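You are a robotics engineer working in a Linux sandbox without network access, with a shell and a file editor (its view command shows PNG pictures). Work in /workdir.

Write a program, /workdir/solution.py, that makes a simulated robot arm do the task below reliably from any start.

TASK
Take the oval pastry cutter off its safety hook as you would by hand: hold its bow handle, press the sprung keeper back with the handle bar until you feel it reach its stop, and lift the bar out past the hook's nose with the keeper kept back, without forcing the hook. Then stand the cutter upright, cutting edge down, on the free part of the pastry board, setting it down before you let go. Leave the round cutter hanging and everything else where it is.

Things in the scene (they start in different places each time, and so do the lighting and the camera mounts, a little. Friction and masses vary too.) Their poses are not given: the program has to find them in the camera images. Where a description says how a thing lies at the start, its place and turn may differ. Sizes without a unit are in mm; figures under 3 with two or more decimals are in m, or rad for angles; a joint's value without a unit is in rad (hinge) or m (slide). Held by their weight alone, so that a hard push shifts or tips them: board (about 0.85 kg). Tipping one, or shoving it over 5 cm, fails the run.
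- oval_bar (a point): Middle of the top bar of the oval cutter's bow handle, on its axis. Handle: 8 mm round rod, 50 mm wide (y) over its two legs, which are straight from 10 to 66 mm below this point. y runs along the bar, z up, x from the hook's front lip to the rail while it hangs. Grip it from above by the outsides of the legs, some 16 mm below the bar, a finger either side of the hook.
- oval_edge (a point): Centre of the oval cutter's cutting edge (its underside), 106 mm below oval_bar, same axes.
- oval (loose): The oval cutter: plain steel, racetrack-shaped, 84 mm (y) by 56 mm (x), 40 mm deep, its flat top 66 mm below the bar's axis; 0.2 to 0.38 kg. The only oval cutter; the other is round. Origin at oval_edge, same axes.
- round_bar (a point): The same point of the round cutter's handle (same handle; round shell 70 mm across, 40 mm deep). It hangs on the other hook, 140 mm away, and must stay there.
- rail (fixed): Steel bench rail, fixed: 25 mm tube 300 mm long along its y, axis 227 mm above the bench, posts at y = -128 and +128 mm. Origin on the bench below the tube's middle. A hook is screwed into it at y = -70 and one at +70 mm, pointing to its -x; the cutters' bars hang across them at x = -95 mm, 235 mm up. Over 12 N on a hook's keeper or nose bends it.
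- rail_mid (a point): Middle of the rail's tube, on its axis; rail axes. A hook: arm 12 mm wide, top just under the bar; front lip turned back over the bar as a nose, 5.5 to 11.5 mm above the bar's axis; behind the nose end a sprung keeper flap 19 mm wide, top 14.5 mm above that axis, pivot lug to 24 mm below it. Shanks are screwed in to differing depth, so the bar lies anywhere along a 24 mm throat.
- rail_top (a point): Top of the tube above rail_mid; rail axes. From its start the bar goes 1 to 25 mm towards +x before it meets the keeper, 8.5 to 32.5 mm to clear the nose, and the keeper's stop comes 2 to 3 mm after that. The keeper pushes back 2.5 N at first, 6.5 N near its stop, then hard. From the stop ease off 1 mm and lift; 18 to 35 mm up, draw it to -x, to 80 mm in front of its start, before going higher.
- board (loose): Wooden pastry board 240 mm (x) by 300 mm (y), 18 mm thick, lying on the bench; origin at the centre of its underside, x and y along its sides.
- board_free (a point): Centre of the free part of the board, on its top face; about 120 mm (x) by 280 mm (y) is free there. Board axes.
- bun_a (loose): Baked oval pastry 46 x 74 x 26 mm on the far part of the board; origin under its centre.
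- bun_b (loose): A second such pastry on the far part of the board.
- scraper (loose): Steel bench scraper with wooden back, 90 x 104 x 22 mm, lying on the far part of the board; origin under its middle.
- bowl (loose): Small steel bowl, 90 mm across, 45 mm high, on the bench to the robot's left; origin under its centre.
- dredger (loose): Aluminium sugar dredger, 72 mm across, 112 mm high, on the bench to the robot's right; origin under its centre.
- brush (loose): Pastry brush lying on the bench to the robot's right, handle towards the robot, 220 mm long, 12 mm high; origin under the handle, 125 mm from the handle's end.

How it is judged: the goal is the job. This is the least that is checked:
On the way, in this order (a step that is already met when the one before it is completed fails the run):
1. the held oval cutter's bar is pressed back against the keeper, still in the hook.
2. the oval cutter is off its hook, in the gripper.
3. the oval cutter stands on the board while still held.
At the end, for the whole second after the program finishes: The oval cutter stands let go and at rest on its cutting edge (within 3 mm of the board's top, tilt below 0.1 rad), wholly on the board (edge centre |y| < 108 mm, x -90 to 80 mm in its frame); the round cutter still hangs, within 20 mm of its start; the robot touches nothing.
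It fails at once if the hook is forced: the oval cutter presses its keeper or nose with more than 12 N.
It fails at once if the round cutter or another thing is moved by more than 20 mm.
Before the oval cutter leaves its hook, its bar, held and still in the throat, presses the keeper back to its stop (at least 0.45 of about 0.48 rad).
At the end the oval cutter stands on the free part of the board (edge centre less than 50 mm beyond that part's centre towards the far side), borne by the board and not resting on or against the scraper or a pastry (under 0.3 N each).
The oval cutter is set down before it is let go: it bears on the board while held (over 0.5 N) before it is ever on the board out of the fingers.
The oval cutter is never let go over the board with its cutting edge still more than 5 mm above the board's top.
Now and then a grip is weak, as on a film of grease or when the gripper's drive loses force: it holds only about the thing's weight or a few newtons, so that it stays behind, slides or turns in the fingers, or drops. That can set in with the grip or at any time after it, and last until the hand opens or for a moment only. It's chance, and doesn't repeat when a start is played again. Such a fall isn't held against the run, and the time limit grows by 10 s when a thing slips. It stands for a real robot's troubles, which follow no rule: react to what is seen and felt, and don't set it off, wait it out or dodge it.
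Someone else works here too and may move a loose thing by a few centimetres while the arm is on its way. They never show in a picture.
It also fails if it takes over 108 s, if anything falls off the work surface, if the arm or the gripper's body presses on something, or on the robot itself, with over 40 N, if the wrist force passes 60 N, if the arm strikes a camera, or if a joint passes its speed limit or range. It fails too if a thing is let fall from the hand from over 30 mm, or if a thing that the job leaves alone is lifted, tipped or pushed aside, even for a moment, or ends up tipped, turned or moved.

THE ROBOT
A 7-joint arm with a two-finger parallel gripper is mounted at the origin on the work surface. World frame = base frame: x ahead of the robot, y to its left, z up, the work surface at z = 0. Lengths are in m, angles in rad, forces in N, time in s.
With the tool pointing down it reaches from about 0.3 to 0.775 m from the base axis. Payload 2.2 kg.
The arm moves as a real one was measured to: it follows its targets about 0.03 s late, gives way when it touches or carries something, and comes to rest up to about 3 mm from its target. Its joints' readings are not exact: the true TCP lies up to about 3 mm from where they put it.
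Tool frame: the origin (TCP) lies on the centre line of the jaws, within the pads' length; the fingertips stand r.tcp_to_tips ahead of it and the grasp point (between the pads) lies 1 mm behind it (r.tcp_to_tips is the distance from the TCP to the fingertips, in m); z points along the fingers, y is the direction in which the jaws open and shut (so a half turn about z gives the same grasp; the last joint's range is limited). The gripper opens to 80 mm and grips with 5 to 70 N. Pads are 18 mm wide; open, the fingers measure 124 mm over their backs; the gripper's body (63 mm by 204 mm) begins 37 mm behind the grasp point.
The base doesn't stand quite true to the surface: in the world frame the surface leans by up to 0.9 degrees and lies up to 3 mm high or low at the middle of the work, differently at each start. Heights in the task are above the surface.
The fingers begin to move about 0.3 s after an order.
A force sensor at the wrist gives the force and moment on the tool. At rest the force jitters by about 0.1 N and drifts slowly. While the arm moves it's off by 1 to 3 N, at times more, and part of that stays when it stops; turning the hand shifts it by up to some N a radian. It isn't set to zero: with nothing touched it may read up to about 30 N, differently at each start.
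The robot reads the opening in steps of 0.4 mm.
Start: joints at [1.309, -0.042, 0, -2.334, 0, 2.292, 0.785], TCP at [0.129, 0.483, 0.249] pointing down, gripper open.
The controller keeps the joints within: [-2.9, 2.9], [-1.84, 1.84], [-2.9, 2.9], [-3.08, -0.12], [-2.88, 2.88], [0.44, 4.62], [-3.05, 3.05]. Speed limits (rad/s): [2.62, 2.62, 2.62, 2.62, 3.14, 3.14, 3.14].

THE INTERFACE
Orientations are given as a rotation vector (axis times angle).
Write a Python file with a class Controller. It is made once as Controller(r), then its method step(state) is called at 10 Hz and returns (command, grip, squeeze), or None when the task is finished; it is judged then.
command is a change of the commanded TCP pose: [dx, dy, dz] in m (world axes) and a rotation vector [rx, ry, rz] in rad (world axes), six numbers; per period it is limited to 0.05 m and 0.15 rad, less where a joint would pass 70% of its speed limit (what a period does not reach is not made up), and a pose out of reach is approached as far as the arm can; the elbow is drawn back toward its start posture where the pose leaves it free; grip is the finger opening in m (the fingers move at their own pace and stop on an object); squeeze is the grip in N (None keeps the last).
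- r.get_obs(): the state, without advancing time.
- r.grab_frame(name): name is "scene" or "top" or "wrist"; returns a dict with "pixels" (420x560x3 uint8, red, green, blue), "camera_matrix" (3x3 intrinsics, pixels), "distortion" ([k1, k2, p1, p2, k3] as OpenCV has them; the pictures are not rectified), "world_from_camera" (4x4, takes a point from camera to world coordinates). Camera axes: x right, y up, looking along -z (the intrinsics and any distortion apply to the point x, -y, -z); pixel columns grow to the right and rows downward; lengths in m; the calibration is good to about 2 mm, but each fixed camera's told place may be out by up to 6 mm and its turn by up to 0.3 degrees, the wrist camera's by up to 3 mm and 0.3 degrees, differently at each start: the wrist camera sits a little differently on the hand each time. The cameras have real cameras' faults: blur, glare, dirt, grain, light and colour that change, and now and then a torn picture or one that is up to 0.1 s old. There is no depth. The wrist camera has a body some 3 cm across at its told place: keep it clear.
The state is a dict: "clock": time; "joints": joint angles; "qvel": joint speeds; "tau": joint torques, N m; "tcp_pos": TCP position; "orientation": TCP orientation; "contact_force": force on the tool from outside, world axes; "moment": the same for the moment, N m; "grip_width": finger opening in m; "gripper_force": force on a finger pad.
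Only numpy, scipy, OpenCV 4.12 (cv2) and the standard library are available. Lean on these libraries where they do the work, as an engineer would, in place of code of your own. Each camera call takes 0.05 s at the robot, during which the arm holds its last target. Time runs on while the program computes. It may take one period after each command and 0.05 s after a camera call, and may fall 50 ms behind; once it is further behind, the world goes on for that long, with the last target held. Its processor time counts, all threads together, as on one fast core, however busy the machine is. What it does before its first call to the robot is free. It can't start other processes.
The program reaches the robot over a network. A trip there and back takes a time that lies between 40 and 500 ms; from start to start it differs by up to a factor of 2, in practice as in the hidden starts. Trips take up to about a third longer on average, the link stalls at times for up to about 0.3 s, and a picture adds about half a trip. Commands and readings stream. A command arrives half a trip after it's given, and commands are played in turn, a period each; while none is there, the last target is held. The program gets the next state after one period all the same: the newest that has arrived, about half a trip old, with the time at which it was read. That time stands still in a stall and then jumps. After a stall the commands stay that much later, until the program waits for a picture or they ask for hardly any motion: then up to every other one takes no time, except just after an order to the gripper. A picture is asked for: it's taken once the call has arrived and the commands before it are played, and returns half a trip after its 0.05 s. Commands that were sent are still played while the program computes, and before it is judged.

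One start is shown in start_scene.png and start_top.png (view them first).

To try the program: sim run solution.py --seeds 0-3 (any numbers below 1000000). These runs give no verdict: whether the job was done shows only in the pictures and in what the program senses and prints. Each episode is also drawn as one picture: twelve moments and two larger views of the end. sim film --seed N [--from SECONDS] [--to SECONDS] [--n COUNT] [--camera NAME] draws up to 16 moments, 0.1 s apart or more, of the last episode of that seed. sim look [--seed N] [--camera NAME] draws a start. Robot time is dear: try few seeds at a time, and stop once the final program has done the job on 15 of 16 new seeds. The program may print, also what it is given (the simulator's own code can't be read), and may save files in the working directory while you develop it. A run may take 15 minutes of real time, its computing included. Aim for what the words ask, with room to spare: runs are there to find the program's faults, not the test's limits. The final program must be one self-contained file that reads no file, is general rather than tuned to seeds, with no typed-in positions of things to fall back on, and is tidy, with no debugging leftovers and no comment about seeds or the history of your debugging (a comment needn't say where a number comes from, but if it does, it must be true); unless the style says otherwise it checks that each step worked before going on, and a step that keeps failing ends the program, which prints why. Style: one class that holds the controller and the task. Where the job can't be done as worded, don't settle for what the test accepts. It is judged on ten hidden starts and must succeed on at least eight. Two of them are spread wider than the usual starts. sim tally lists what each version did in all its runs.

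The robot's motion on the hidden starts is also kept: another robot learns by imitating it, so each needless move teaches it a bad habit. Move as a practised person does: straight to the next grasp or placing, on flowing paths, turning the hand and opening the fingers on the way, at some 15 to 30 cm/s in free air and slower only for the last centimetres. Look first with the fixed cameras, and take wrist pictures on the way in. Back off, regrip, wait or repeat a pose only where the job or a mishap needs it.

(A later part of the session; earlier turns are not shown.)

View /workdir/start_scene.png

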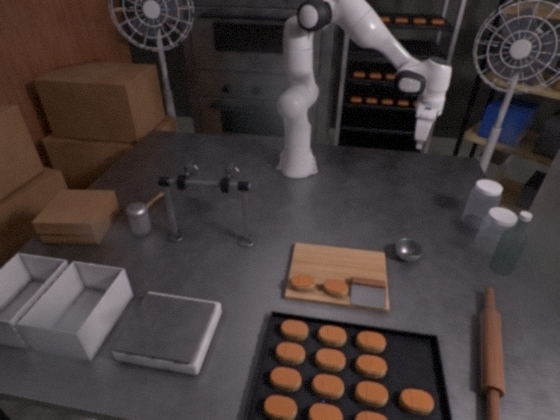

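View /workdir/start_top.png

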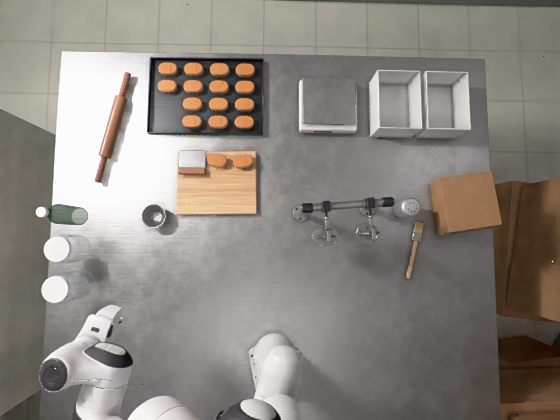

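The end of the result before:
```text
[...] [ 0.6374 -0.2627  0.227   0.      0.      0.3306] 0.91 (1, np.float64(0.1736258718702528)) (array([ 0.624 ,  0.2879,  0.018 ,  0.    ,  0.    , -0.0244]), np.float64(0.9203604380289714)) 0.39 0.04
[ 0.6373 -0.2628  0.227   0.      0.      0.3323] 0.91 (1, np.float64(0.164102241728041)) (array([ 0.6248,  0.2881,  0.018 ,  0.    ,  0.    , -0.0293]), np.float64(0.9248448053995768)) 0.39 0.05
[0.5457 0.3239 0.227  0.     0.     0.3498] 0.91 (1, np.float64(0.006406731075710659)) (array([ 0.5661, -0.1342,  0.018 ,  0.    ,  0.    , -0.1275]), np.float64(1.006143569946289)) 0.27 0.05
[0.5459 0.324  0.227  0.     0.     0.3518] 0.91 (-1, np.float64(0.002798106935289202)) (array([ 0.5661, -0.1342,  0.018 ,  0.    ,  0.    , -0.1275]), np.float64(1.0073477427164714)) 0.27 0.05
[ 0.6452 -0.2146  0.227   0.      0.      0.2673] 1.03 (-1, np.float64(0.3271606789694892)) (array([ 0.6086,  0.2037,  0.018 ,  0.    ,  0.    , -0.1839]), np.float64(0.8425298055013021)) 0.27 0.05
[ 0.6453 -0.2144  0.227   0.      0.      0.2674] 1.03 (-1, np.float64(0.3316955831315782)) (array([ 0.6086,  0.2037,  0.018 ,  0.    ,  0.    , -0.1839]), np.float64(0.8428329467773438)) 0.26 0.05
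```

```bash
cd /workdir; cat > part_const.py <<'E'
PERIOD = 0.1
SAMPLES = 5
RAIL_HEIGHT = 0.227
BOARD_HEIGHT = 0.018
UP = np.array([0.0, 0.0, 1.0])


class Controller:
E
cat > exp1.py <<'E'
    def __init__(self, r):
        self.r=c=r; c=self
        c.rail_model=c._rail_model();c.hook_model=c._hook_model();c.board_model=c._board_model()
        c.oval_shell=c._shell_model(28.5,28);c.round_shell=c._shell_model(35.5,0)
        c.oval_model=np.concatenate([c._handle_model(),c.oval_shell]);c.round_model=np.concatenate([c._handle_model(),c.round_shell])
        self.state=r.get_obs(); self.target=self.state['tcp_pos'].copy()
        self.turn=Rotation.from_rotvec(self.state['orientation']); self.grip=.08; self.squeeze=50
        self.script=self._task(); self.log=[]; self.tag=''; self.frames=[]
    def step(self,state):
        self.state=state; self.log.append((self.tag,self.target.copy(),state))
        m=next(self.script,None)
        if m is None:
            import pickle
            pickle.dump((self.log,self.frames,self.rail,self.gap),open('d/e_%d_%d.pkl'%tuple(self.rail[:2]*100),'wb'));return None
        self.target=self.target+m[:3]; self.turn=Rotation.from_rotvec(m[3:])*self.turn
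        return m,self.grip,self.squeeze
    def _glide(self,points,yaw=None,speed=.25,v0=0,v1=0,accel=.5):
        curve=BPoly(np.array([self.target,*points])[:,None],[0,1])(np.linspace(0,1,200))
        s=np.r_[0,np.cumsum(np.linalg.norm(np.diff(curve,axis=0),axis=1))]
        w=np.zeros(3) if yaw is None else (Rotation.from_euler('xz',[np.pi,yaw])*self.turn.inv()).as_rotvec()
        v=np.minimum(speed,np.sqrt(np.minimum(v0**2+2*accel*s,v1**2+2*accel*(s[-1]-s))))
        t=np.r_[0,np.cumsum(2*np.diff(s)/(v[1:]+v[:-1]))]
        n=int(np.ceil(max(t[-1],1.5*np.linalg.norm(w)/1.)/PERIOD))
        at=np.interp(np.linspace(0,t[-1],n+1),t,s); u=np.linspace(0,1,n+1); u=u*u*(3-2*u)
        for a,du in zip(at[1:],np.diff(u)):
            yield np.r_[[np.interp(a,s,c) for c in curve.T]-self.target,w*du]
    def _hold(self,n):
        for _ in range(n): yield np.zeros(6)
    def grab(self,n):
        f=self.r.grab_frame(n); self.frames.append((self.tag,n,dict(f)));return f
    def _task(self):
        top=self.grab('top'); rail,s=self._find_rail(top); side,m=self._oval_side([top],rail,.8); board,bs=self._find_board(top)
        print(rail.round(3),s,side,m,board.round(3),bs)
        W=lambda *p:self._to_world(rail,np.array(p)*MM)
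        view=W(-90,side*70*min(m/.1,1),150)
        yield from self._glide([self.target*[1,1,0]+view*UP+(view-self.target)*.2*[1,1,0],view],rail[5]); yield from self._hold(1)
        f1=self.grab('wrist')
        rail,s=self._fit([f1],self.rail_model,rail,(22,22,10,0,0,3),3.5,effort=25);rail,s=self._fit([f1],self.rail_model,rail,(4,4,6,0,0,1.5),1.2)
        side,m=self._oval_side([f1],rail,1.2);print(rail.round(4),s,side,m)
        yield from self._glide([W(-95,side*70,100),W(-95,side*70,60)],rail[5]); yield from self._hold(1)
        f2=self.grab('wrist')
        rail,s=self._fit([f1,f2],np.concatenate([self.rail_model,self._cutters_model(side)]),rail,(3,3,4,1,1,1),1.2)
        self.rail=rail; self.gap=gap=self._throat([f1,f2],rail,side); print(rail.round(4),s,gap)
        self.tag='down'
        yield from self._glide([W(-95,side*70,-8)],rail[5],speed=.1,accel=.3); yield from self._hold(5)
        self.grab('wrist')
        self.tag='close'; f0=self.state['contact_force']; self.grip=0.0
        yield from self._hold(14)
        self.grab('wrist')
        ex=Rotation.from_euler('xyz',rail[3:]).apply([1,0,0]); self.tag='press'; d=0
        while (f0-self.state['contact_force'])@ex<8.5 and d<gap+.022:
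            k=.001 if d<gap+.004 else .0003; d+=k
            yield np.r_[ex*k,0,0,0]
        self.tag='hold'; yield from self._hold(6); self.grab('wrist')
        self.tag='ease'
        for _ in range(4): yield np.r_[-ex*.0004,0,0,0]
        yield from self._hold(4); self.tag='lift'
        for k in [.0005]*12+[.002]*10:
            if (f0-self.state['contact_force'])[2]>10: print('caught');return
            yield np.r_[UP*k,0,0,0]
        yield from self._hold(3); self.grab('wrist'); self.tag='draw'
        yield from self._glide([self.target-ex*(d+.09)],speed=.1); yield from self._hold(3); self.grab('wrist')
        self.tag='carry'
        free=self._to_world(board,(-.055,0,0))
        yield from self._glide([self.target+UP*.2,free+UP*.45,free+UP*.2],board[5]); yield from self._hold(3);self.grab('wrist');self.grab('top')
        yield from self._glide([free+UP*.105],speed=.15); yield from self._hold(3); self.tag='set';f1=self.state['contact_force']
        while (self.state['contact_force']-f1)[2]<4 and self.target[2]>.09: yield np.r_[-UP*.001,0,0,0]
        yield from self._hold(5); self.tag='open'; self.grip=.08;yield from self._hold(10)
        yield from self._glide([self.target+UP*.08]);self.grab('wrist')
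E
cat part_head.py part_const.py exp1.py part_vision.py > e1.py; sim run e1.py --seeds 0-2
cat > pl.py <<'E'
import pickle,sys,numpy as np
from scipy.spatial.transform import Rotation as R
np.set_printoptions(precision=2,suppress=True,linewidth=200,sign=' ',floatmode='fixed')
log,fr,rail,gap=pickle.load(open(sys.argv[1],'rb'));Q=R.from_euler('xyz',rail[3:]).as_matrix();print('gap',gap)
i0=[l[0] for l in log].index('close');p0=log[i0][2]['tcp_pos'];t0=log[i0][1];f0=log[i0][2]['contact_force'];m0=log[i0][2]['moment']
for tag,t,s in log:
    if tag in sys.argv[2:]: print('%-6s%.2f'%(tag,s['clock']),(t-t0)@Q*1e3,(s['tcp_pos']-p0)@Q*1e3,(s['contact_force']-f0)@Q,(s['moment']-m0)@Q,'%.1f %.0f'%(s['grip_width']*1e3,s['gripper_force']))
E
ls d
```

```text
seed 0: ran (32.65 s, 0.41 s of it while the program computed)
  peaks (forces smoothed over 0.04 s; joint_speed as a share of its limit): {'wrist_N': 12.92, 'joint_speed': 0.26}
  printed:
    [ 0.543  0.262  0.227  0.     0.    -0.359] 0.851001670143821 -1 0.05167786015404596 [ 0.514 -0.087  0.018  0.     0.     0.098] 0.920245361328125
    [ 0.5348  0.2637  0.2335  0.      0.     -0.3549] 0.8826690673828125 -1 0.5209428866704304
    [ 0.5343  0.2625  0.2335  0.0092  0.0034 -0.3526] 0.6627826864069158 0.02225
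seed 1: ran (34.79 s, 0.1 s of it while the program computed)
  peaks (forces smoothed over 0.04 s; joint_speed as a share of its limit): {'wrist_N': 10.22, 'joint_speed': 0.24}
  printed:
    [ 0.637 -0.263  0.227  0.     0.     0.331] 0.9139901594682174 1 0.1736258718702528 [ 0.624  0.288  0.018  0.     0.    -0.024] 0.9203604380289714
    [ 0.6457 -0.2678  0.2269  0.      0.      0.3501] 0.7188973320855034 1 0.5042979690763686
    [ 0.6454 -0.2682  0.2277  0.0111  0.0048  0.3514] 0.6308717843577348 0.01975
seed 2: ran (31.27 s, 0.23 s of it while the program computed)
  peaks (forces smoothed over 0.04 s; joint_speed as a share of its limit): {'wrist_N': 10.37, 'joint_speed': 0.18}
  printed:
    [0.571 0.291 0.227 0.    0.    0.263] 0.9619752363725143 1 0.2754906283484565 [ 0.562 -0.172  0.018  0.     0.    -0.175] 0.9714434941609701
    [0.5617 0.2918 0.2291 0.     0.     0.2646] 0.8886362176192434 1 0.20856497817569308
    [ 0.5617  0.2917  0.2292  0.0155 -0.006   0.2671] 0.6089075834854789 0.01375
seed 0 drawn, picture: /workdir/pics/film_13_0.png
seed 1 drawn, picture: /workdir/pics/film_13_1.png
seed 2 drawn, picture: /workdir/pics/film_13_2.png
3 run
e_53_26.pkl
e_56_29.pkl
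e_64_-26.pkl
p0_868.pkl
p1_872.pkl
p2_869.pkl
p3_871.pkl
p4_1775.pkl
p5_1778.pkl
w_474_-121.pkl
w_543_265.pkl
w_570_286.pkl
w_636_-268.pkl
```

```bash
cd /workdir; python3 pl.py d/e_56_29.pkl down close press hold ease lift draw set open
```

```bash
cd /workdir; python3 pl.py d/e_53_26.pkl close press hold ease lift ; python3 pl.py d/e_64_-26.pkl  press hold ease lift
```

View /workdir/pics/film_13_2.png

```text
gap 0.01375
down  4.38 [  0.60   1.24  66.09] [  0.73   0.93  66.97] [ 0.03  0.08  0.03] [ 0.02  0.01 -0.01] 80.2 0
down  4.48 [  0.57   1.17  62.33] [  0.66   1.03  66.91] [-0.25  0.24  0.22] [ 0.01  0.00 -0.01] 80.2 0
down  4.58 [  0.51   1.05  56.04] [  0.41   0.99  65.54] [ 0.14  0.65  0.76] [-0.01  0.00 -0.00] 80.2 0
down  4.67 [  0.43   0.89  47.41] [  0.27   0.64  60.30] [-0.26  0.08  0.85] [-0.01  0.01  0.00] 80.2 0
down  4.73 [  0.35   0.72  38.25] [  0.33   0.54  56.04] [ 0.18 -0.10  0.01] [-0.02  0.03 -0.01] 80.2 0
down  4.73 [  0.27   0.55  29.10] [  0.33   0.54  56.04] [ 0.18 -0.10  0.01] [-0.02  0.03 -0.01] 80.2 0
down  4.98 [  0.18   0.38  19.95] [  0.11   0.29  36.59] [-0.65 -0.15 -1.96] [-0.02  0.02 -0.01] 80.2 0
down  5.05 [  0.10   0.21  11.31] [  0.28   0.24  31.99] [-0.61  0.42 -0.08] [-0.01 -0.01 -0.00] 80.2 0
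down  5.17 [ 0.05  0.09  5.03] [-0.03  0.07 22.68] [-0.65 -0.07 -0.17] [ 0.01 -0.00  0.00] 80.2 0
down  5.25 [ 0.01  0.02  1.26] [-0.16 -0.16 14.43] [ 0.10  0.40 -0.18] [ 0.00  0.02 -0.02] 80.2 0
down  5.38 [ 0.00  0.00  0.00] [ 0.10 -0.24  4.06] [-0.28  0.46 -1.27] [ 0.00  0.00 -0.00] 80.2 0
down  5.45 [ 0.00  0.00  0.00] [ 0.17 -0.23  1.56] [-0.13 -0.00 -0.62] [ 0.00 -0.00 -0.01] 80.2 0
down  5.58 [ 0.00  0.00  0.00] [ 0.07 -0.25  0.13] [-0.51  0.47  0.08] [-0.00 -0.00 -0.02] 80.2 0
down  5.67 [ 0.00  0.00  0.00] [ 0.06 -0.20  0.10] [-0.40  0.22 -0.22] [-0.01  0.01  0.00] 80.2 0
down  5.74 [ 0.00  0.00  0.00] [ 0.05 -0.16  0.09] [-0.18  0.40 -0.12] [ 0.00  0.01 -0.00] 80.2 0
down  5.87 [ 0.00  0.00  0.00] [ 0.02 -0.09  0.05] [-0.33  0.16 -0.15] [-0.01 -0.00  0.00] 80.2 0
close 6.26 [ 0.00  0.00  0.00] [ 0.00  0.00  0.00] [ 0.00  0.00  0.00] [ 0.00  0.00  0.00] 80.2 0
close 6.33 [ 0.00  0.00  0.00] [-0.02  0.04 -0.00] [-0.13  0.12 -0.22] [-0.01  0.00 -0.00] 80.2 0
close 6.47 [ 0.00  0.00  0.00] [-0.06  0.15 -0.03] [-0.22  0.23 -0.08] [ 0.00  0.00  0.01] 80.2 0
close 6.54 [ 0.00  0.00  0.00] [-0.03  0.11 -0.04] [-0.03  0.10 -0.11] [-0.01 -0.02 -0.01] 80.2 0
close 6.66 [ 0.00  0.00  0.00] [-0.04  0.14 -0.06] [-0.29  0.08 -0.07] [-0.00 -0.00 -0.00] 75.4 0
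close 6.74 [ 0.00  0.00  0.00] [-0.06  0.20 -0.07] [-0.25  0.22 -0.01] [ 0.00  0.01 -0.01] 67.5 0
close 6.87 [ 0.00  0.00  0.00] [-0.04  0.16 -0.08] [-0.17  0.05 -0.01] [-0.01  0.01 -0.01] 55.3 0
close 6.96 [ 0.00  0.00  0.00] [ 0.03  0.24 -0.02] [ 0.19  0.30  0.78] [-0.05 -0.06  0.00] 48.6 50
close 7.06 [ 0.00  0.00  0.00] [ 0.04  0.25 -0.03] [-0.23  0.33  0.93] [ 0.01  0.05 -0.02] 48.6 50
close 7.16 [ 0.00  0.00  0.00] [ 0.04  0.25 -0.05] [-0.84  0.31  1.11] [ 0.01  0.06 -0.01] 48.6 50
close 7.27 [ 0.00  0.00  0.00] [ 0.05  0.25 -0.05] [-0.61  0.30  1.44] [-0.01  0.09 -0.01] 48.6 50
close 7.36 [ 0.00  0.00  0.00] [ 0.05  0.25 -0.06] [-0.79  0.30  1.57] [ 0.01  0.11 -0.01] 48.6 50
close 7.45 [ 0.00  0.00  0.00] [ 0.06  0.25 -0.06] [-0.92  0.22  1.53] [-0.03  0.11  0.00] 48.6 50
close 7.55 [ 0.00  0.00  0.00] [ 0.06  0.25 -0.06] [-0.88  0.18  1.81] [-0.02  0.15 -0.00] 48.6 50
press 7.86 [ 1.00 -0.00  0.00] [ 0.06  0.26 -0.06] [-1.18  0.13  2.02] [-0.02  0.17 -0.00] 48.6 50
press 7.99 [ 2.00 -0.00  0.00] [ 0.12  0.25 -0.01] [-1.25  0.49  0.58] [ 0.01  0.16 -0.02] 48.6 50
press 8.08 [ 3.00 -0.00  0.00] [ 0.22  0.20  0.03] [-1.03  0.78  0.01] [ 0.05  0.14 -0.01] 48.6 50
press 8.20 [ 4.00 -0.00  0.00] [ 1.20  0.01  0.02] [-0.86  0.26  0.28] [ 0.01  0.16 -0.01] 48.6 50
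press 8.28 [ 5.00 -0.00  0.00] [ 2.26 -0.05  0.02] [-1.13 -0.01  0.14] [-0.01  0.15 -0.01] 48.6 50
press 8.38 [ 6.00 -0.00  0.00] [ 3.56  0.01  0.01] [-1.23  0.03  0.52] [-0.02  0.15 -0.01] 48.6 50
press 8.50 [ 7.00 -0.00  0.00] [ 4.65  0.09  0.00] [-0.85  0.03  0.13] [-0.01  0.16 -0.02] 48.6 50
press 8.58 [ 8.00 -0.00  0.00] [ 5.44  0.11  0.01] [-0.99  0.14 -0.05] [-0.01  0.16 -0.02] 48.6 50
press 8.69 [ 9.00 -0.00  0.00] [ 6.56  0.13  0.00] [-1.24 -0.02  0.17] [-0.02  0.16 -0.01] 48.6 50
press 8.77 [10.00 -0.00  0.00] [ 7.32  0.13  0.01] [-1.20  0.08  0.05] [-0.00  0.17 -0.00] 48.6 50
press 8.88 [11.00 -0.00  0.00] [ 8.46  0.15  0.01] [-1.08  0.04  0.27] [-0.01  0.16 -0.01] 48.6 50
press 8.99 [12.00 -0.00  0.00] [ 9.52  0.15  0.01] [-1.25  0.35  0.46] [-0.00  0.16  0.00] 48.6 50
press 9.07 [13.00 -0.00  0.00] [ 10.29   0.15   0.01] [-1.32  0.22  0.45] [-0.00  0.16 -0.01] 48.6 50
press 9.20 [14.00 -0.00  0.00] [ 11.54   0.15   0.01] [-1.00  0.33  0.09] [-0.01  0.17 -0.01] 48.6 50
press 9.28 [15.00 -0.00  0.00] [ 12.31   0.15   0.01] [-0.75 -0.04  0.09] [ 0.00  0.17 -0.00] 48.6 50
press 9.39 [16.00 -0.00  0.00] [ 13.48   0.15   0.01] [-0.84  0.09  0.49] [-0.01  0.18 -0.01] 48.6 50
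press 9.48 [17.00 -0.00  0.00] [ 13.78   0.15   0.02] [-3.01  0.22  0.71] [-0.04  0.50 -0.02] 48.6 50
press 9.60 [18.00 -0.00  0.00] [ 14.06   0.16   0.04] [-3.97 -0.45  0.86] [-0.08  0.73 -0.04] 48.6 50
press 9.62 [18.30 -0.00  0.00] [ 14.17   0.16   0.04] [-4.09 -0.17  0.77] [-0.07  0.74 -0.01] 48.6 50
press 9.79 [18.60 -0.00  0.00] [ 15.73   0.21   0.04] [-4.31 -0.16  1.56] [-0.06  0.79 -0.01] 48.6 50
press 9.89 [18.90 -0.00  0.00] [ 15.92   0.22   0.05] [-4.47 -0.01  1.10] [-0.08  0.82 -0.02] 48.6 50
press 9.98 [19.20 -0.00  0.00] [ 15.97   0.22   0.05] [-4.74 -0.01  1.14] [-0.07  0.82 -0.02] 48.6 50
press 10.08 [19.50 -0.00  0.00] [ 16.27   0.22   0.05] [-4.51 -0.14  1.48] [-0.08  0.85 -0.02] 48.6 50
press 10.19 [19.80 -0.00 -0.00] [ 16.59   0.22   0.05] [-4.85 -0.26  1.30] [-0.09  0.88 -0.03] 48.6 50
press 10.28 [20.10 -0.00 -0.00] [ 16.80   0.22   0.05] [-4.70 -0.05  1.33] [-0.08  0.90 -0.00] 48.6 50
press 10.38 [20.40 -0.00 -0.00] [ 17.03   0.23   0.06] [-4.90  0.26  1.47] [-0.09  0.92 -0.02] 48.6 50
press 10.47 [20.70 -0.00 -0.00] [ 17.25   0.22   0.05] [-5.07 -0.33  0.95] [-0.09  0.94 -0.03] 48.6 50
press 10.57 [21.00 -0.00 -0.00] [ 17.48   0.22   0.05] [-4.99 -0.30  1.26] [-0.09  0.96 -0.01] 48.6 50
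press 10.68 [21.30 -0.00 -0.00] [ 17.72   0.23   0.05] [-5.54 -0.19  1.15] [-0.10  1.00 -0.02] 48.6 50
press 10.78 [21.60 -0.00 -0.00] [ 17.94   0.23   0.05] [-5.47 -0.13  1.44] [-0.09  1.05 -0.03] 48.6 50
press 10.87 [21.90 -0.00 -0.00] [ 18.11   0.23   0.05] [-5.74 -0.34  1.24] [-0.10  1.07 -0.04] 48.6 50
press 10.98 [22.20 -0.00 -0.00] [ 18.37   0.23   0.05] [-5.75 -0.26  1.42] [-0.09  1.10 -0.03] 48.6 50
press 11.09 [22.50 -0.00 -0.00] [ 18.65   0.25   0.05] [-5.98 -0.25  1.54] [-0.11  1.13 -0.02] 48.6 50
press 11.18 [22.80 -0.00 -0.00] [ 18.86   0.26   0.05] [-6.06 -0.37  1.60] [-0.10  1.12 -0.04] 48.6 50
press 11.26 [23.10 -0.00 -0.00] [ 19.06   0.28   0.06] [-6.02 -0.34  1.68] [-0.09  1.14 -0.02] 48.6 50
press 11.38 [23.40 -0.00 -0.00] [ 19.35   0.30   0.06] [-6.30 -0.37  1.53] [-0.10  1.17 -0.02] 48.6 50
press 11.49 [23.70 -0.00 -0.00] [ 19.64   0.32   0.06] [-6.55 -0.21  1.56] [-0.10  1.20 -0.03] 48.6 50
press 11.57 [24.00 -0.00 -0.00] [ 19.85   0.33   0.06] [-6.31 -0.55  1.69] [-0.11  1.20 -0.02] 48.6 50
press 11.68 [24.30  0.00 -0.00] [ 20.11   0.35   0.06] [-6.86 -0.38  1.78] [-0.09  1.23 -0.03] 48.6 50
press 11.80 [24.60  0.00 -0.00] [ 20.42   0.37   0.06] [-6.80  0.11  1.69] [-0.09  1.25 -0.02] 48.6 50
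press 11.88 [24.90  0.00 -0.00] [ 20.61   0.38   0.06] [-6.42 -0.27  1.90] [-0.11  1.26 -0.04] 48.6 50
press 11.98 [25.20  0.00 -0.00] [ 20.89   0.41   0.07] [-6.71 -0.25  1.87] [-0.07  1.29 -0.02] 48.6 50
press 12.08 [25.50  0.00 -0.00] [ 21.15   0.43   0.07] [-6.77 -0.21  2.00] [-0.07  1.30 -0.03] 48.6 50
press 12.18 [25.80  0.00 -0.00] [ 21.41   0.44   0.07] [-6.76 -0.16  1.80] [-0.10  1.31 -0.02] 48.6 50
press 12.29 [26.10  0.00 -0.00] [ 21.69   0.46   0.07] [-6.92 -0.16  1.51] [-0.07  1.34 -0.03] 48.6 50
press 12.40 [26.40  0.00 -0.00] [ 21.98   0.49   0.07] [-6.97 -0.25  1.98] [-0.07  1.34 -0.02] 48.6 50
press 12.49 [26.70  0.00 -0.00] [ 22.22   0.50   0.08] [-7.05 -0.52  1.76] [-0.07  1.35 -0.03] 48.6 50
press 12.57 [27.00  0.00 -0.00] [ 22.44   0.52   0.08] [-6.98 -0.19  1.87] [-0.06  1.38 -0.03] 48.6 50
press 12.68 [27.30  0.00 -0.00] [ 22.71   0.53   0.08] [-7.25 -0.13  1.92] [-0.06  1.38 -0.04] 48.6 50
press 12.78 [27.60  0.00 -0.00] [ 23.00   0.55   0.08] [-7.18 -0.10  1.87] [-0.05  1.38 -0.03] 48.6 50
press 12.90 [27.90  0.00 -0.00] [ 23.31   0.57   0.08] [-7.35  0.06  1.95] [-0.05  1.39 -0.02] 48.6 50
press 12.99 [28.20  0.00 -0.00] [ 23.57   0.59   0.08] [-7.35 -0.28  2.09] [-0.05  1.41 -0.03] 48.6 50
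press 13.09 [28.50  0.00 -0.00] [ 23.80   0.60   0.09] [-7.81  0.09  2.15] [-0.06  1.48 -0.02] 48.6 50
press 13.18 [28.80  0.00 -0.00] [ 23.82   0.60   0.10] [-8.27 -0.16  1.94] [-0.07  1.57 -0.03] 48.6 50
press 13.28 [29.10  0.00 -0.00] [ 23.86   0.60   0.10] [-8.52 -0.04  2.54] [-0.07  1.66 -0.04] 48.6 50
press 13.39 [29.40  0.00 -0.00] [ 23.92   0.60   0.11] [-9.11 -0.16  2.55] [-0.09  1.75 -0.03] 48.6 50
hold  13.47 [29.40  0.00 -0.00] [ 23.95   0.61   0.11] [-9.45 -0.40  2.27] [-0.09  1.84 -0.04] 48.6 50
hold  13.59 [29.40  0.00 -0.00] [ 24.06   0.61   0.11] [-10.66  -0.57   2.53] [-0.11  1.96 -0.05] 48.6 50
hold  13.70 [29.40  0.00 -0.00] [ 24.08   0.62   0.12] [-10.29  -0.47   2.50] [-0.13  1.95 -0.05] 48.6 50
hold  13.79 [29.40  0.00 -0.00] [ 24.07   0.62   0.12] [-10.33  -0.68   2.39] [-0.12  1.93 -0.05] 48.6 50
hold  13.88 [29.40  0.00 -0.00] [ 24.07   0.62   0.12] [-10.07  -0.28   2.48] [-0.11  1.95 -0.04] 48.6 50
hold  13.99 [29.40  0.00 -0.00] [ 24.07   0.62   0.12] [-10.03  -0.25   2.70] [-0.12  1.94 -0.04] 48.6 50
ease  14.40 [29.00  0.00 -0.00] [ 24.07   0.62   0.12] [-10.17  -0.44   2.55] [-0.11  1.96 -0.04] 48.6 50
ease  14.50 [28.60  0.00 -0.00] [ 24.07   0.62   0.12] [-10.27  -0.69   2.58] [-0.14  1.94 -0.05] 48.6 50
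ease  14.61 [28.20  0.00 -0.00] [ 24.06   0.63   0.11] [-9.81 -0.63  2.76] [-0.15  1.89 -0.06] 48.6 50
ease  14.71 [27.80  0.00 -0.00] [ 24.05   0.63   0.11] [-9.61 -0.52  2.71] [-0.18  1.87 -0.05] 48.6 50
ease  14.81 [27.80  0.00 -0.00] [ 24.03   0.64   0.10] [-9.54 -0.75  2.72] [-0.21  1.83 -0.04] 48.6 50
ease  14.90 [27.80  0.00 -0.00] [ 24.03   0.64   0.09] [-9.52 -0.71  3.14] [-0.22  1.85 -0.05] 48.6 50
ease  14.99 [27.80  0.00 -0.00] [ 24.03   0.64   0.10] [-9.64 -0.85  3.03] [-0.20  1.84 -0.05] 48.6 50
ease  15.10 [27.80  0.00 -0.00] [ 24.02   0.64   0.09] [-9.73 -0.61  3.12] [-0.20  1.83 -0.06] 48.6 50
lift  15.18 [ 27.80   0.01   0.50] [ 24.02   0.64   0.09] [-9.56 -0.56  2.73] [-0.21  1.85 -0.05] 48.6 50
lift  15.28 [ 27.81   0.02   1.00] [ 24.02   0.64   0.09] [-9.76 -0.65  3.09] [-0.21  1.82 -0.05] 48.6 50
lift  15.38 [ 27.81   0.02   1.50] [ 24.03   0.64   0.10] [-9.56 -0.56  2.82] [-0.20  1.84 -0.04] 48.6 50
lift  15.50 [ 27.81   0.03   2.00] [ 24.03   0.64   0.14] [-9.33 -0.48  2.12] [-0.18  1.79 -0.05] 48.6 50
lift  15.59 [ 27.82   0.04   2.50] [ 24.02   0.65   0.17] [-9.07 -0.55  1.33] [-0.17  1.71 -0.05] 48.6 50
lift  15.70 [ 27.82   0.05   3.00] [ 24.02   0.65   0.22] [-8.56 -0.49  0.44] [-0.13  1.65 -0.03] 48.6 50
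lift  15.79 [ 27.82   0.05   3.50] [ 24.00   0.66   0.25] [-8.48 -0.41 -0.24] [-0.10  1.60 -0.03] 48.6 50
lift  15.90 [ 27.82   0.06   4.00] [ 23.99   0.66   0.31] [-7.94 -0.05 -1.31] [-0.09  1.54 -0.04] 48.6 50
lift  16.00 [ 27.83   0.07   4.50] [ 24.12   0.74   0.62] [-7.87 -0.03 -1.55] [-0.06  1.44 -0.04] 48.6 50
lift  16.10 [ 27.83   0.08   5.00] [ 24.55   0.85   1.35] [-6.65  0.35 -0.81] [-0.02  1.23 -0.03] 48.6 50
lift  16.20 [ 27.83   0.09   5.50] [ 25.74   0.94   2.92] [-5.05  0.39 -0.46] [ 0.04  0.96 -0.02] 48.6 50
lift  16.28 [ 27.84   0.09   6.00] [ 25.82   0.88   3.37] [-4.64  0.29 -0.35] [ 0.01  0.92 -0.03] 48.6 50
lift  16.40 [ 27.85   0.12   8.00] [ 25.76   0.88   3.43] [-4.78  0.29 -0.99] [ 0.01  0.95 -0.02] 48.6 50
lift  16.49 [ 27.86   0.15  10.00] [ 25.60   0.89   3.61] [-5.19  0.14 -2.03] [ 0.02  0.99 -0.02] 48.6 50
lift  16.59 [ 27.87   0.19  12.00] [ 25.45   0.86   4.74] [-4.85 -0.00 -2.51] [ 0.03  0.95 -0.03] 48.6 50
lift  16.69 [ 27.88   0.22  14.00] [ 25.78   0.84   7.18] [-4.53  0.07 -2.71] [ 0.01  0.82 -0.03] 48.6 50
lift  16.79 [ 27.90   0.25  16.00] [ 26.07   0.78   9.50] [-3.98 -0.02 -2.71] [ 0.02  0.72 -0.02] 48.6 50
lift  16.79 [ 27.91   0.28  18.00] [ 26.07   0.78   9.50] [-3.98 -0.02 -2.71] [ 0.02  0.72 -0.02] 48.6 50
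lift  16.98 [ 27.92   0.31  20.00] [ 26.36   0.82  12.81] [-3.44  0.29 -3.04] [ 0.00  0.63 -0.03] 48.6 50
lift  17.11 [ 27.93   0.34  22.00] [ 26.60   0.84  14.53] [-3.10  0.40 -2.65] [ 0.01  0.57 -0.01] 48.6 50
lift  17.19 [ 27.94   0.37  24.00] [ 27.03   0.90  16.56] [-2.79  0.06 -1.18] [-0.01  0.44 -0.02] 48.6 50
lift  17.28 [ 27.96   0.40  26.00] [ 28.04   0.88  19.52] [-0.03  0.27 -2.45] [ 0.02 -0.04  0.00] 48.6 50
lift  17.40 [ 27.96   0.40  26.00] [ 28.20   0.46  20.35] [-0.37  0.26 -3.67] [-0.02  0.01 -0.01] 48.6 50
lift  17.51 [ 27.96   0.40  26.00] [ 28.30   0.68  22.03] [-0.03  0.13 -3.75] [ 0.00 -0.00 -0.01] 48.6 50
lift  17.60 [ 27.96   0.40  26.00] [ 28.20   0.72  23.81] [ 0.09  0.03 -2.59] [ 0.00 -0.01  0.00] 48.6 50
draw  18.01 [ 25.47   0.40  26.00] [ 28.02   0.66  23.90] [-0.26  0.25 -3.31] [ 0.01 -0.01 -0.01] 48.6 50
draw  18.10 [ 18.04   0.40  26.00] [ 27.69   0.71  23.65] [ 0.37  0.46 -3.24] [ 0.01 -0.07 -0.02] 48.6 50
draw  18.20 [  8.09   0.40  26.00] [ 24.44   0.67  22.90] [ 1.12 -0.04 -3.30] [-0.00 -0.16 -0.01] 48.6 50
draw  18.30 [-1.87  0.40 26.00] [ 15.82   0.46  23.17] [ 0.64  0.40 -2.97] [-0.02 -0.08 -0.01] 48.6 50
draw  18.38 [-11.83   0.40  26.00] [  6.68   0.60  24.11] [ 0.18 -0.63 -3.02] [-0.01  0.01 -0.01] 48.6 50
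draw  18.50 [-21.79   0.40  26.00] [-5.20  0.78 24.40] [ 0.32  1.08 -3.46] [ 0.01  0.01 -0.01] 48.6 50
draw  18.57 [-31.74   0.40  26.00] [-11.60   0.69  23.96] [ 0.22  0.79 -3.79] [-0.00 -0.01 -0.00] 48.6 50
draw  18.71 [-41.70   0.40  26.00] [-25.46   0.56  23.67] [ 0.19  0.48 -3.15] [ 0.01 -0.03  0.01] 48.6 50
draw  18.80 [-51.66   0.40  26.00] [-34.77   0.63  24.01] [ 0.39  0.35 -2.84] [-0.01 -0.01 -0.01] 48.6 50
draw  18.91 [-61.62   0.40  26.00] [-45.66   0.59  24.11] [ 0.36 -0.00 -3.58] [ 0.01 -0.00  0.01] 48.6 50
draw  18.97 [-71.57   0.40  26.00] [-51.43   0.52  24.01] [ 0.25  0.65 -3.59] [ 0.00 -0.01 -0.00] 48.6 50
draw  18.97 [-81.53   0.40  26.00] [-51.43   0.52  24.01] [ 0.25  0.65 -3.59] [ 0.00 -0.01 -0.00] 48.6 50
draw  19.20 [-88.96   0.40  26.00] [-73.11   0.36  24.20] [-2.53  0.11 -3.24] [ 0.01  0.28 -0.02] 48.6 50
draw  19.27 [-91.44   0.40  26.00] [-75.72   0.22  24.43] [ 0.86 -0.18 -2.90] [ 0.01 -0.15  0.01] 48.6 50
draw  19.40 [-91.44   0.40  26.00] [-85.10  -0.26  23.41] [-0.02  0.10 -3.71] [-0.02 -0.00 -0.00] 48.6 50
draw  19.49 [-91.44   0.40  26.00] [-91.66   0.24  24.01] [-1.57  0.37 -3.64] [ 0.04  0.17 -0.01] 48.6 50
draw  19.57 [-91.44   0.40  26.00] [-92.89   0.24  24.73] [-0.30  0.59 -3.01] [ 0.05 -0.00 -0.01] 48.6 50
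set   25.31 [ -77.70 -495.67  -91.56] [ -78.06 -494.70  -93.00] [-0.33  0.39 -3.59] [ 0.00 -0.06  0.00] 48.6 50
set   25.39 [ -77.70 -495.69  -92.56] [ -78.07 -494.78  -93.05] [-0.37  0.53 -3.08] [-0.00 -0.08  0.01] 48.6 50
set   25.50 [ -77.71 -495.70  -93.56] [ -78.13 -494.86  -93.18] [-0.77  0.36 -3.16] [-0.02 -0.08  0.01] 48.6 50
set   25.58 [ -77.72 -495.72  -94.56] [ -78.13 -494.81  -93.35] [-0.50  0.41 -2.84] [-0.02 -0.06  0.00] 48.6 50
set   25.70 [ -77.72 -495.73  -95.56] [ -78.18 -494.70  -94.45] [-0.81  0.50 -2.83] [-0.02 -0.07 -0.01] 48.6 50
set   25.81 [ -77.73 -495.75  -96.56] [ -78.22 -494.74  -95.92] [-0.55  0.47 -3.24] [-0.01 -0.06 -0.00] 48.6 50
set   25.89 [ -77.73 -495.76  -97.56] [ -78.22 -494.78  -96.78] [-0.30  0.42 -3.31] [-0.01 -0.05  0.01] 48.6 50
set   25.98 [ -77.74 -495.78  -98.56] [ -78.21 -494.79  -97.46] [-0.55 -0.08 -3.07] [-0.00 -0.05  0.01] 48.6 50
set   26.10 [ -77.75 -495.79  -99.56] [ -78.23 -494.79  -98.63] [-0.55  0.17 -2.87] [-0.01 -0.05  0.00] 48.6 50
set   26.19 [ -77.75 -495.81 -100.56] [ -78.25 -494.80  -99.63] [-0.46  0.12 -3.12] [-0.04 -0.06 -0.00] 48.6 50
set   26.30 [ -77.76 -495.82 -101.56] [ -78.26 -494.82 -100.75] [-0.64  0.28 -3.04] [-0.02 -0.06  0.02] 48.6 50
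set   26.37 [ -77.76 -495.84 -102.56] [ -78.27 -494.82 -101.39] [-0.61  0.25 -3.53] [-0.02 -0.06 -0.00] 48.6 50
set   26.37 [ -77.77 -495.86 -103.56] [ -78.27 -494.82 -101.39] [-0.61  0.25 -3.53] [-0.02 -0.06 -0.00] 48.6 50
set   26.57 [ -77.78 -495.87 -104.56] [ -78.31 -494.84 -103.45] [-0.29  0.14 -3.40] [-0.01 -0.07  0.01] 48.6 50
set   26.71 [ -77.78 -495.89 -105.56] [ -78.33 -494.86 -104.42] [-0.58  0.27 -3.27] [-0.01 -0.07  0.00] 48.6 50
set   26.80 [ -77.79 -495.90 -106.56] [ -78.32 -494.80 -105.24] [-0.66  0.36 -2.99] [-0.01 -0.06  0.01] 48.6 50
set   26.89 [ -77.79 -495.92 -107.56] [ -78.38 -494.84 -106.29] [-0.50  0.20 -2.91] [-0.01 -0.05 -0.01] 48.6 50
set   27.00 [ -77.80 -495.93 -108.56] [ -78.43 -494.88 -107.47] [-0.85  1.05 -0.78] [ 0.07 -0.07  0.00] 48.6 50
set   27.10 [ -77.81 -495.95 -109.56] [ -78.13 -494.98 -107.59] [-0.24  0.51 -0.75] [-0.05 -0.03  0.00] 48.6 50
set   27.18 [ -77.81 -495.96 -110.56] [ -78.03 -495.00 -107.65] [-0.48  0.75  0.82] [-0.03  0.02  0.01] 48.6 50
set   27.29 [ -77.81 -495.96 -110.56] [ -77.93 -494.99 -107.71] [-1.14  1.26  3.26] [ 0.02  0.20 -0.03] 48.6 50
set   27.40 [ -77.81 -495.96 -110.56] [ -77.87 -495.00 -107.76] [-1.98  1.67  5.64] [ 0.08  0.36 -0.04] 48.6 50
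set   27.50 [ -77.81 -495.96 -110.56] [ -77.84 -495.01 -107.77] [-2.04  1.92  6.21] [ 0.13  0.39 -0.04] 48.6 50
set   27.57 [ -77.81 -495.96 -110.56] [ -77.83 -495.01 -107.78] [-2.36  1.75  6.72] [ 0.16  0.42 -0.04] 48.6 50
set   27.70 [ -77.81 -495.96 -110.56] [ -77.79 -495.02 -107.80] [-2.57  1.93  7.60] [ 0.17  0.46 -0.04] 48.6 50
open  27.81 [ -77.81 -495.96 -110.56] [ -77.77 -495.04 -107.80] [-2.35  1.88  7.53] [ 0.19  0.46 -0.04] 48.6 50
open  27.91 [ -77.81 -495.96 -110.56] [ -77.75 -495.05 -107.80] [-2.50  2.27  8.14] [ 0.18  0.46 -0.03] 48.6 50
open  28.00 [ -77.81 -495.96 -110.56] [ -77.73 -495.06 -107.80] [-2.29  2.30  7.62] [ 0.20  0.46 -0.05] 48.6 50
open  28.09 [ -77.81 -495.96 -110.56] [ -77.72 -495.07 -107.80] [-2.44  2.43  7.54] [ 0.17  0.47 -0.04] 48.6 50
open  28.18 [ -77.81 -495.96 -110.56] [ -77.70 -495.07 -107.80] [-2.45  2.15  7.92] [ 0.20  0.46 -0.03] 48.6 50
open  28.31 [ -77.81 -495.96 -110.56] [ -78.10 -494.95 -109.61] [-0.92  0.36 -0.26] [-0.02 -0.04  0.00] 56.5 0
open  28.36 [ -77.81 -495.96 -110.56] [ -78.24 -495.11 -110.73] [-0.68  0.35 -0.50] [-0.02 -0.04 -0.00] 61.2 0
open  28.50 [ -77.81 -495.96 -110.56] [ -77.94 -495.36 -111.03] [-0.40  0.39  0.13] [-0.03 -0.06 -0.01] 75.4 0
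open  28.58 [ -77.81 -495.96 -110.56] [ -77.80 -495.30 -110.99] [-0.36  0.19 -0.13] [-0.02 -0.04  0.00] 79.0 0
open  28.68 [ -77.81 -495.96 -110.56] [ -77.81 -495.31 -111.00] [-0.35  0.15 -0.31] [-0.02 -0.07 -0.00] 79.8 0
open  28.79 [ -77.80 -495.93 -108.58] [ -77.86 -495.37 -111.02] [-0.43  0.39  0.06] [-0.02 -0.05  0.01] 80.2 0
open  28.88 [ -77.77 -495.84 -102.66] [ -77.86 -495.36 -111.03] [-0.40  0.35 -0.27] [-0.03 -0.05  0.01] 80.2 0
open  28.99 [ -77.71 -495.69  -92.78] [ -77.61 -495.48 -110.64] [-0.25  0.39 -0.25] [-0.02 -0.05 -0.01] 80.2 0
open  29.10 [ -77.62 -495.47  -78.96] [ -76.91 -495.89 -106.65] [-0.10 -0.18 -1.17] [-0.03 -0.07 -0.01] 80.2 0
open  29.20 [ -77.52 -495.21  -62.17] [ -76.59 -495.88  -97.14] [-0.85 -0.02 -0.40] [-0.03 -0.06  0.00] 80.2 0
open  29.30 [ -77.44 -495.00  -48.35] [ -76.36 -495.69  -83.05] [-0.39 -0.27 -1.15] [-0.01 -0.07  0.01] 80.2 0
open  29.40 [ -77.38 -494.85  -38.47] [ -76.40 -495.30  -66.42] [-0.06  0.06 -0.25] [-0.02 -0.06  0.01] 80.2 0
open  29.48 [ -77.34 -494.76  -32.55] [ -76.49 -494.92  -52.54] [ 0.24 -0.19  0.54] [-0.02 -0.07 -0.01] 80.2 0
open  29.60 [ -77.33 -494.73  -30.57] [ -76.81 -494.43  -38.95] [-0.65 -0.06  0.59] [-0.01 -0.04  0.01] 80.2 0
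```

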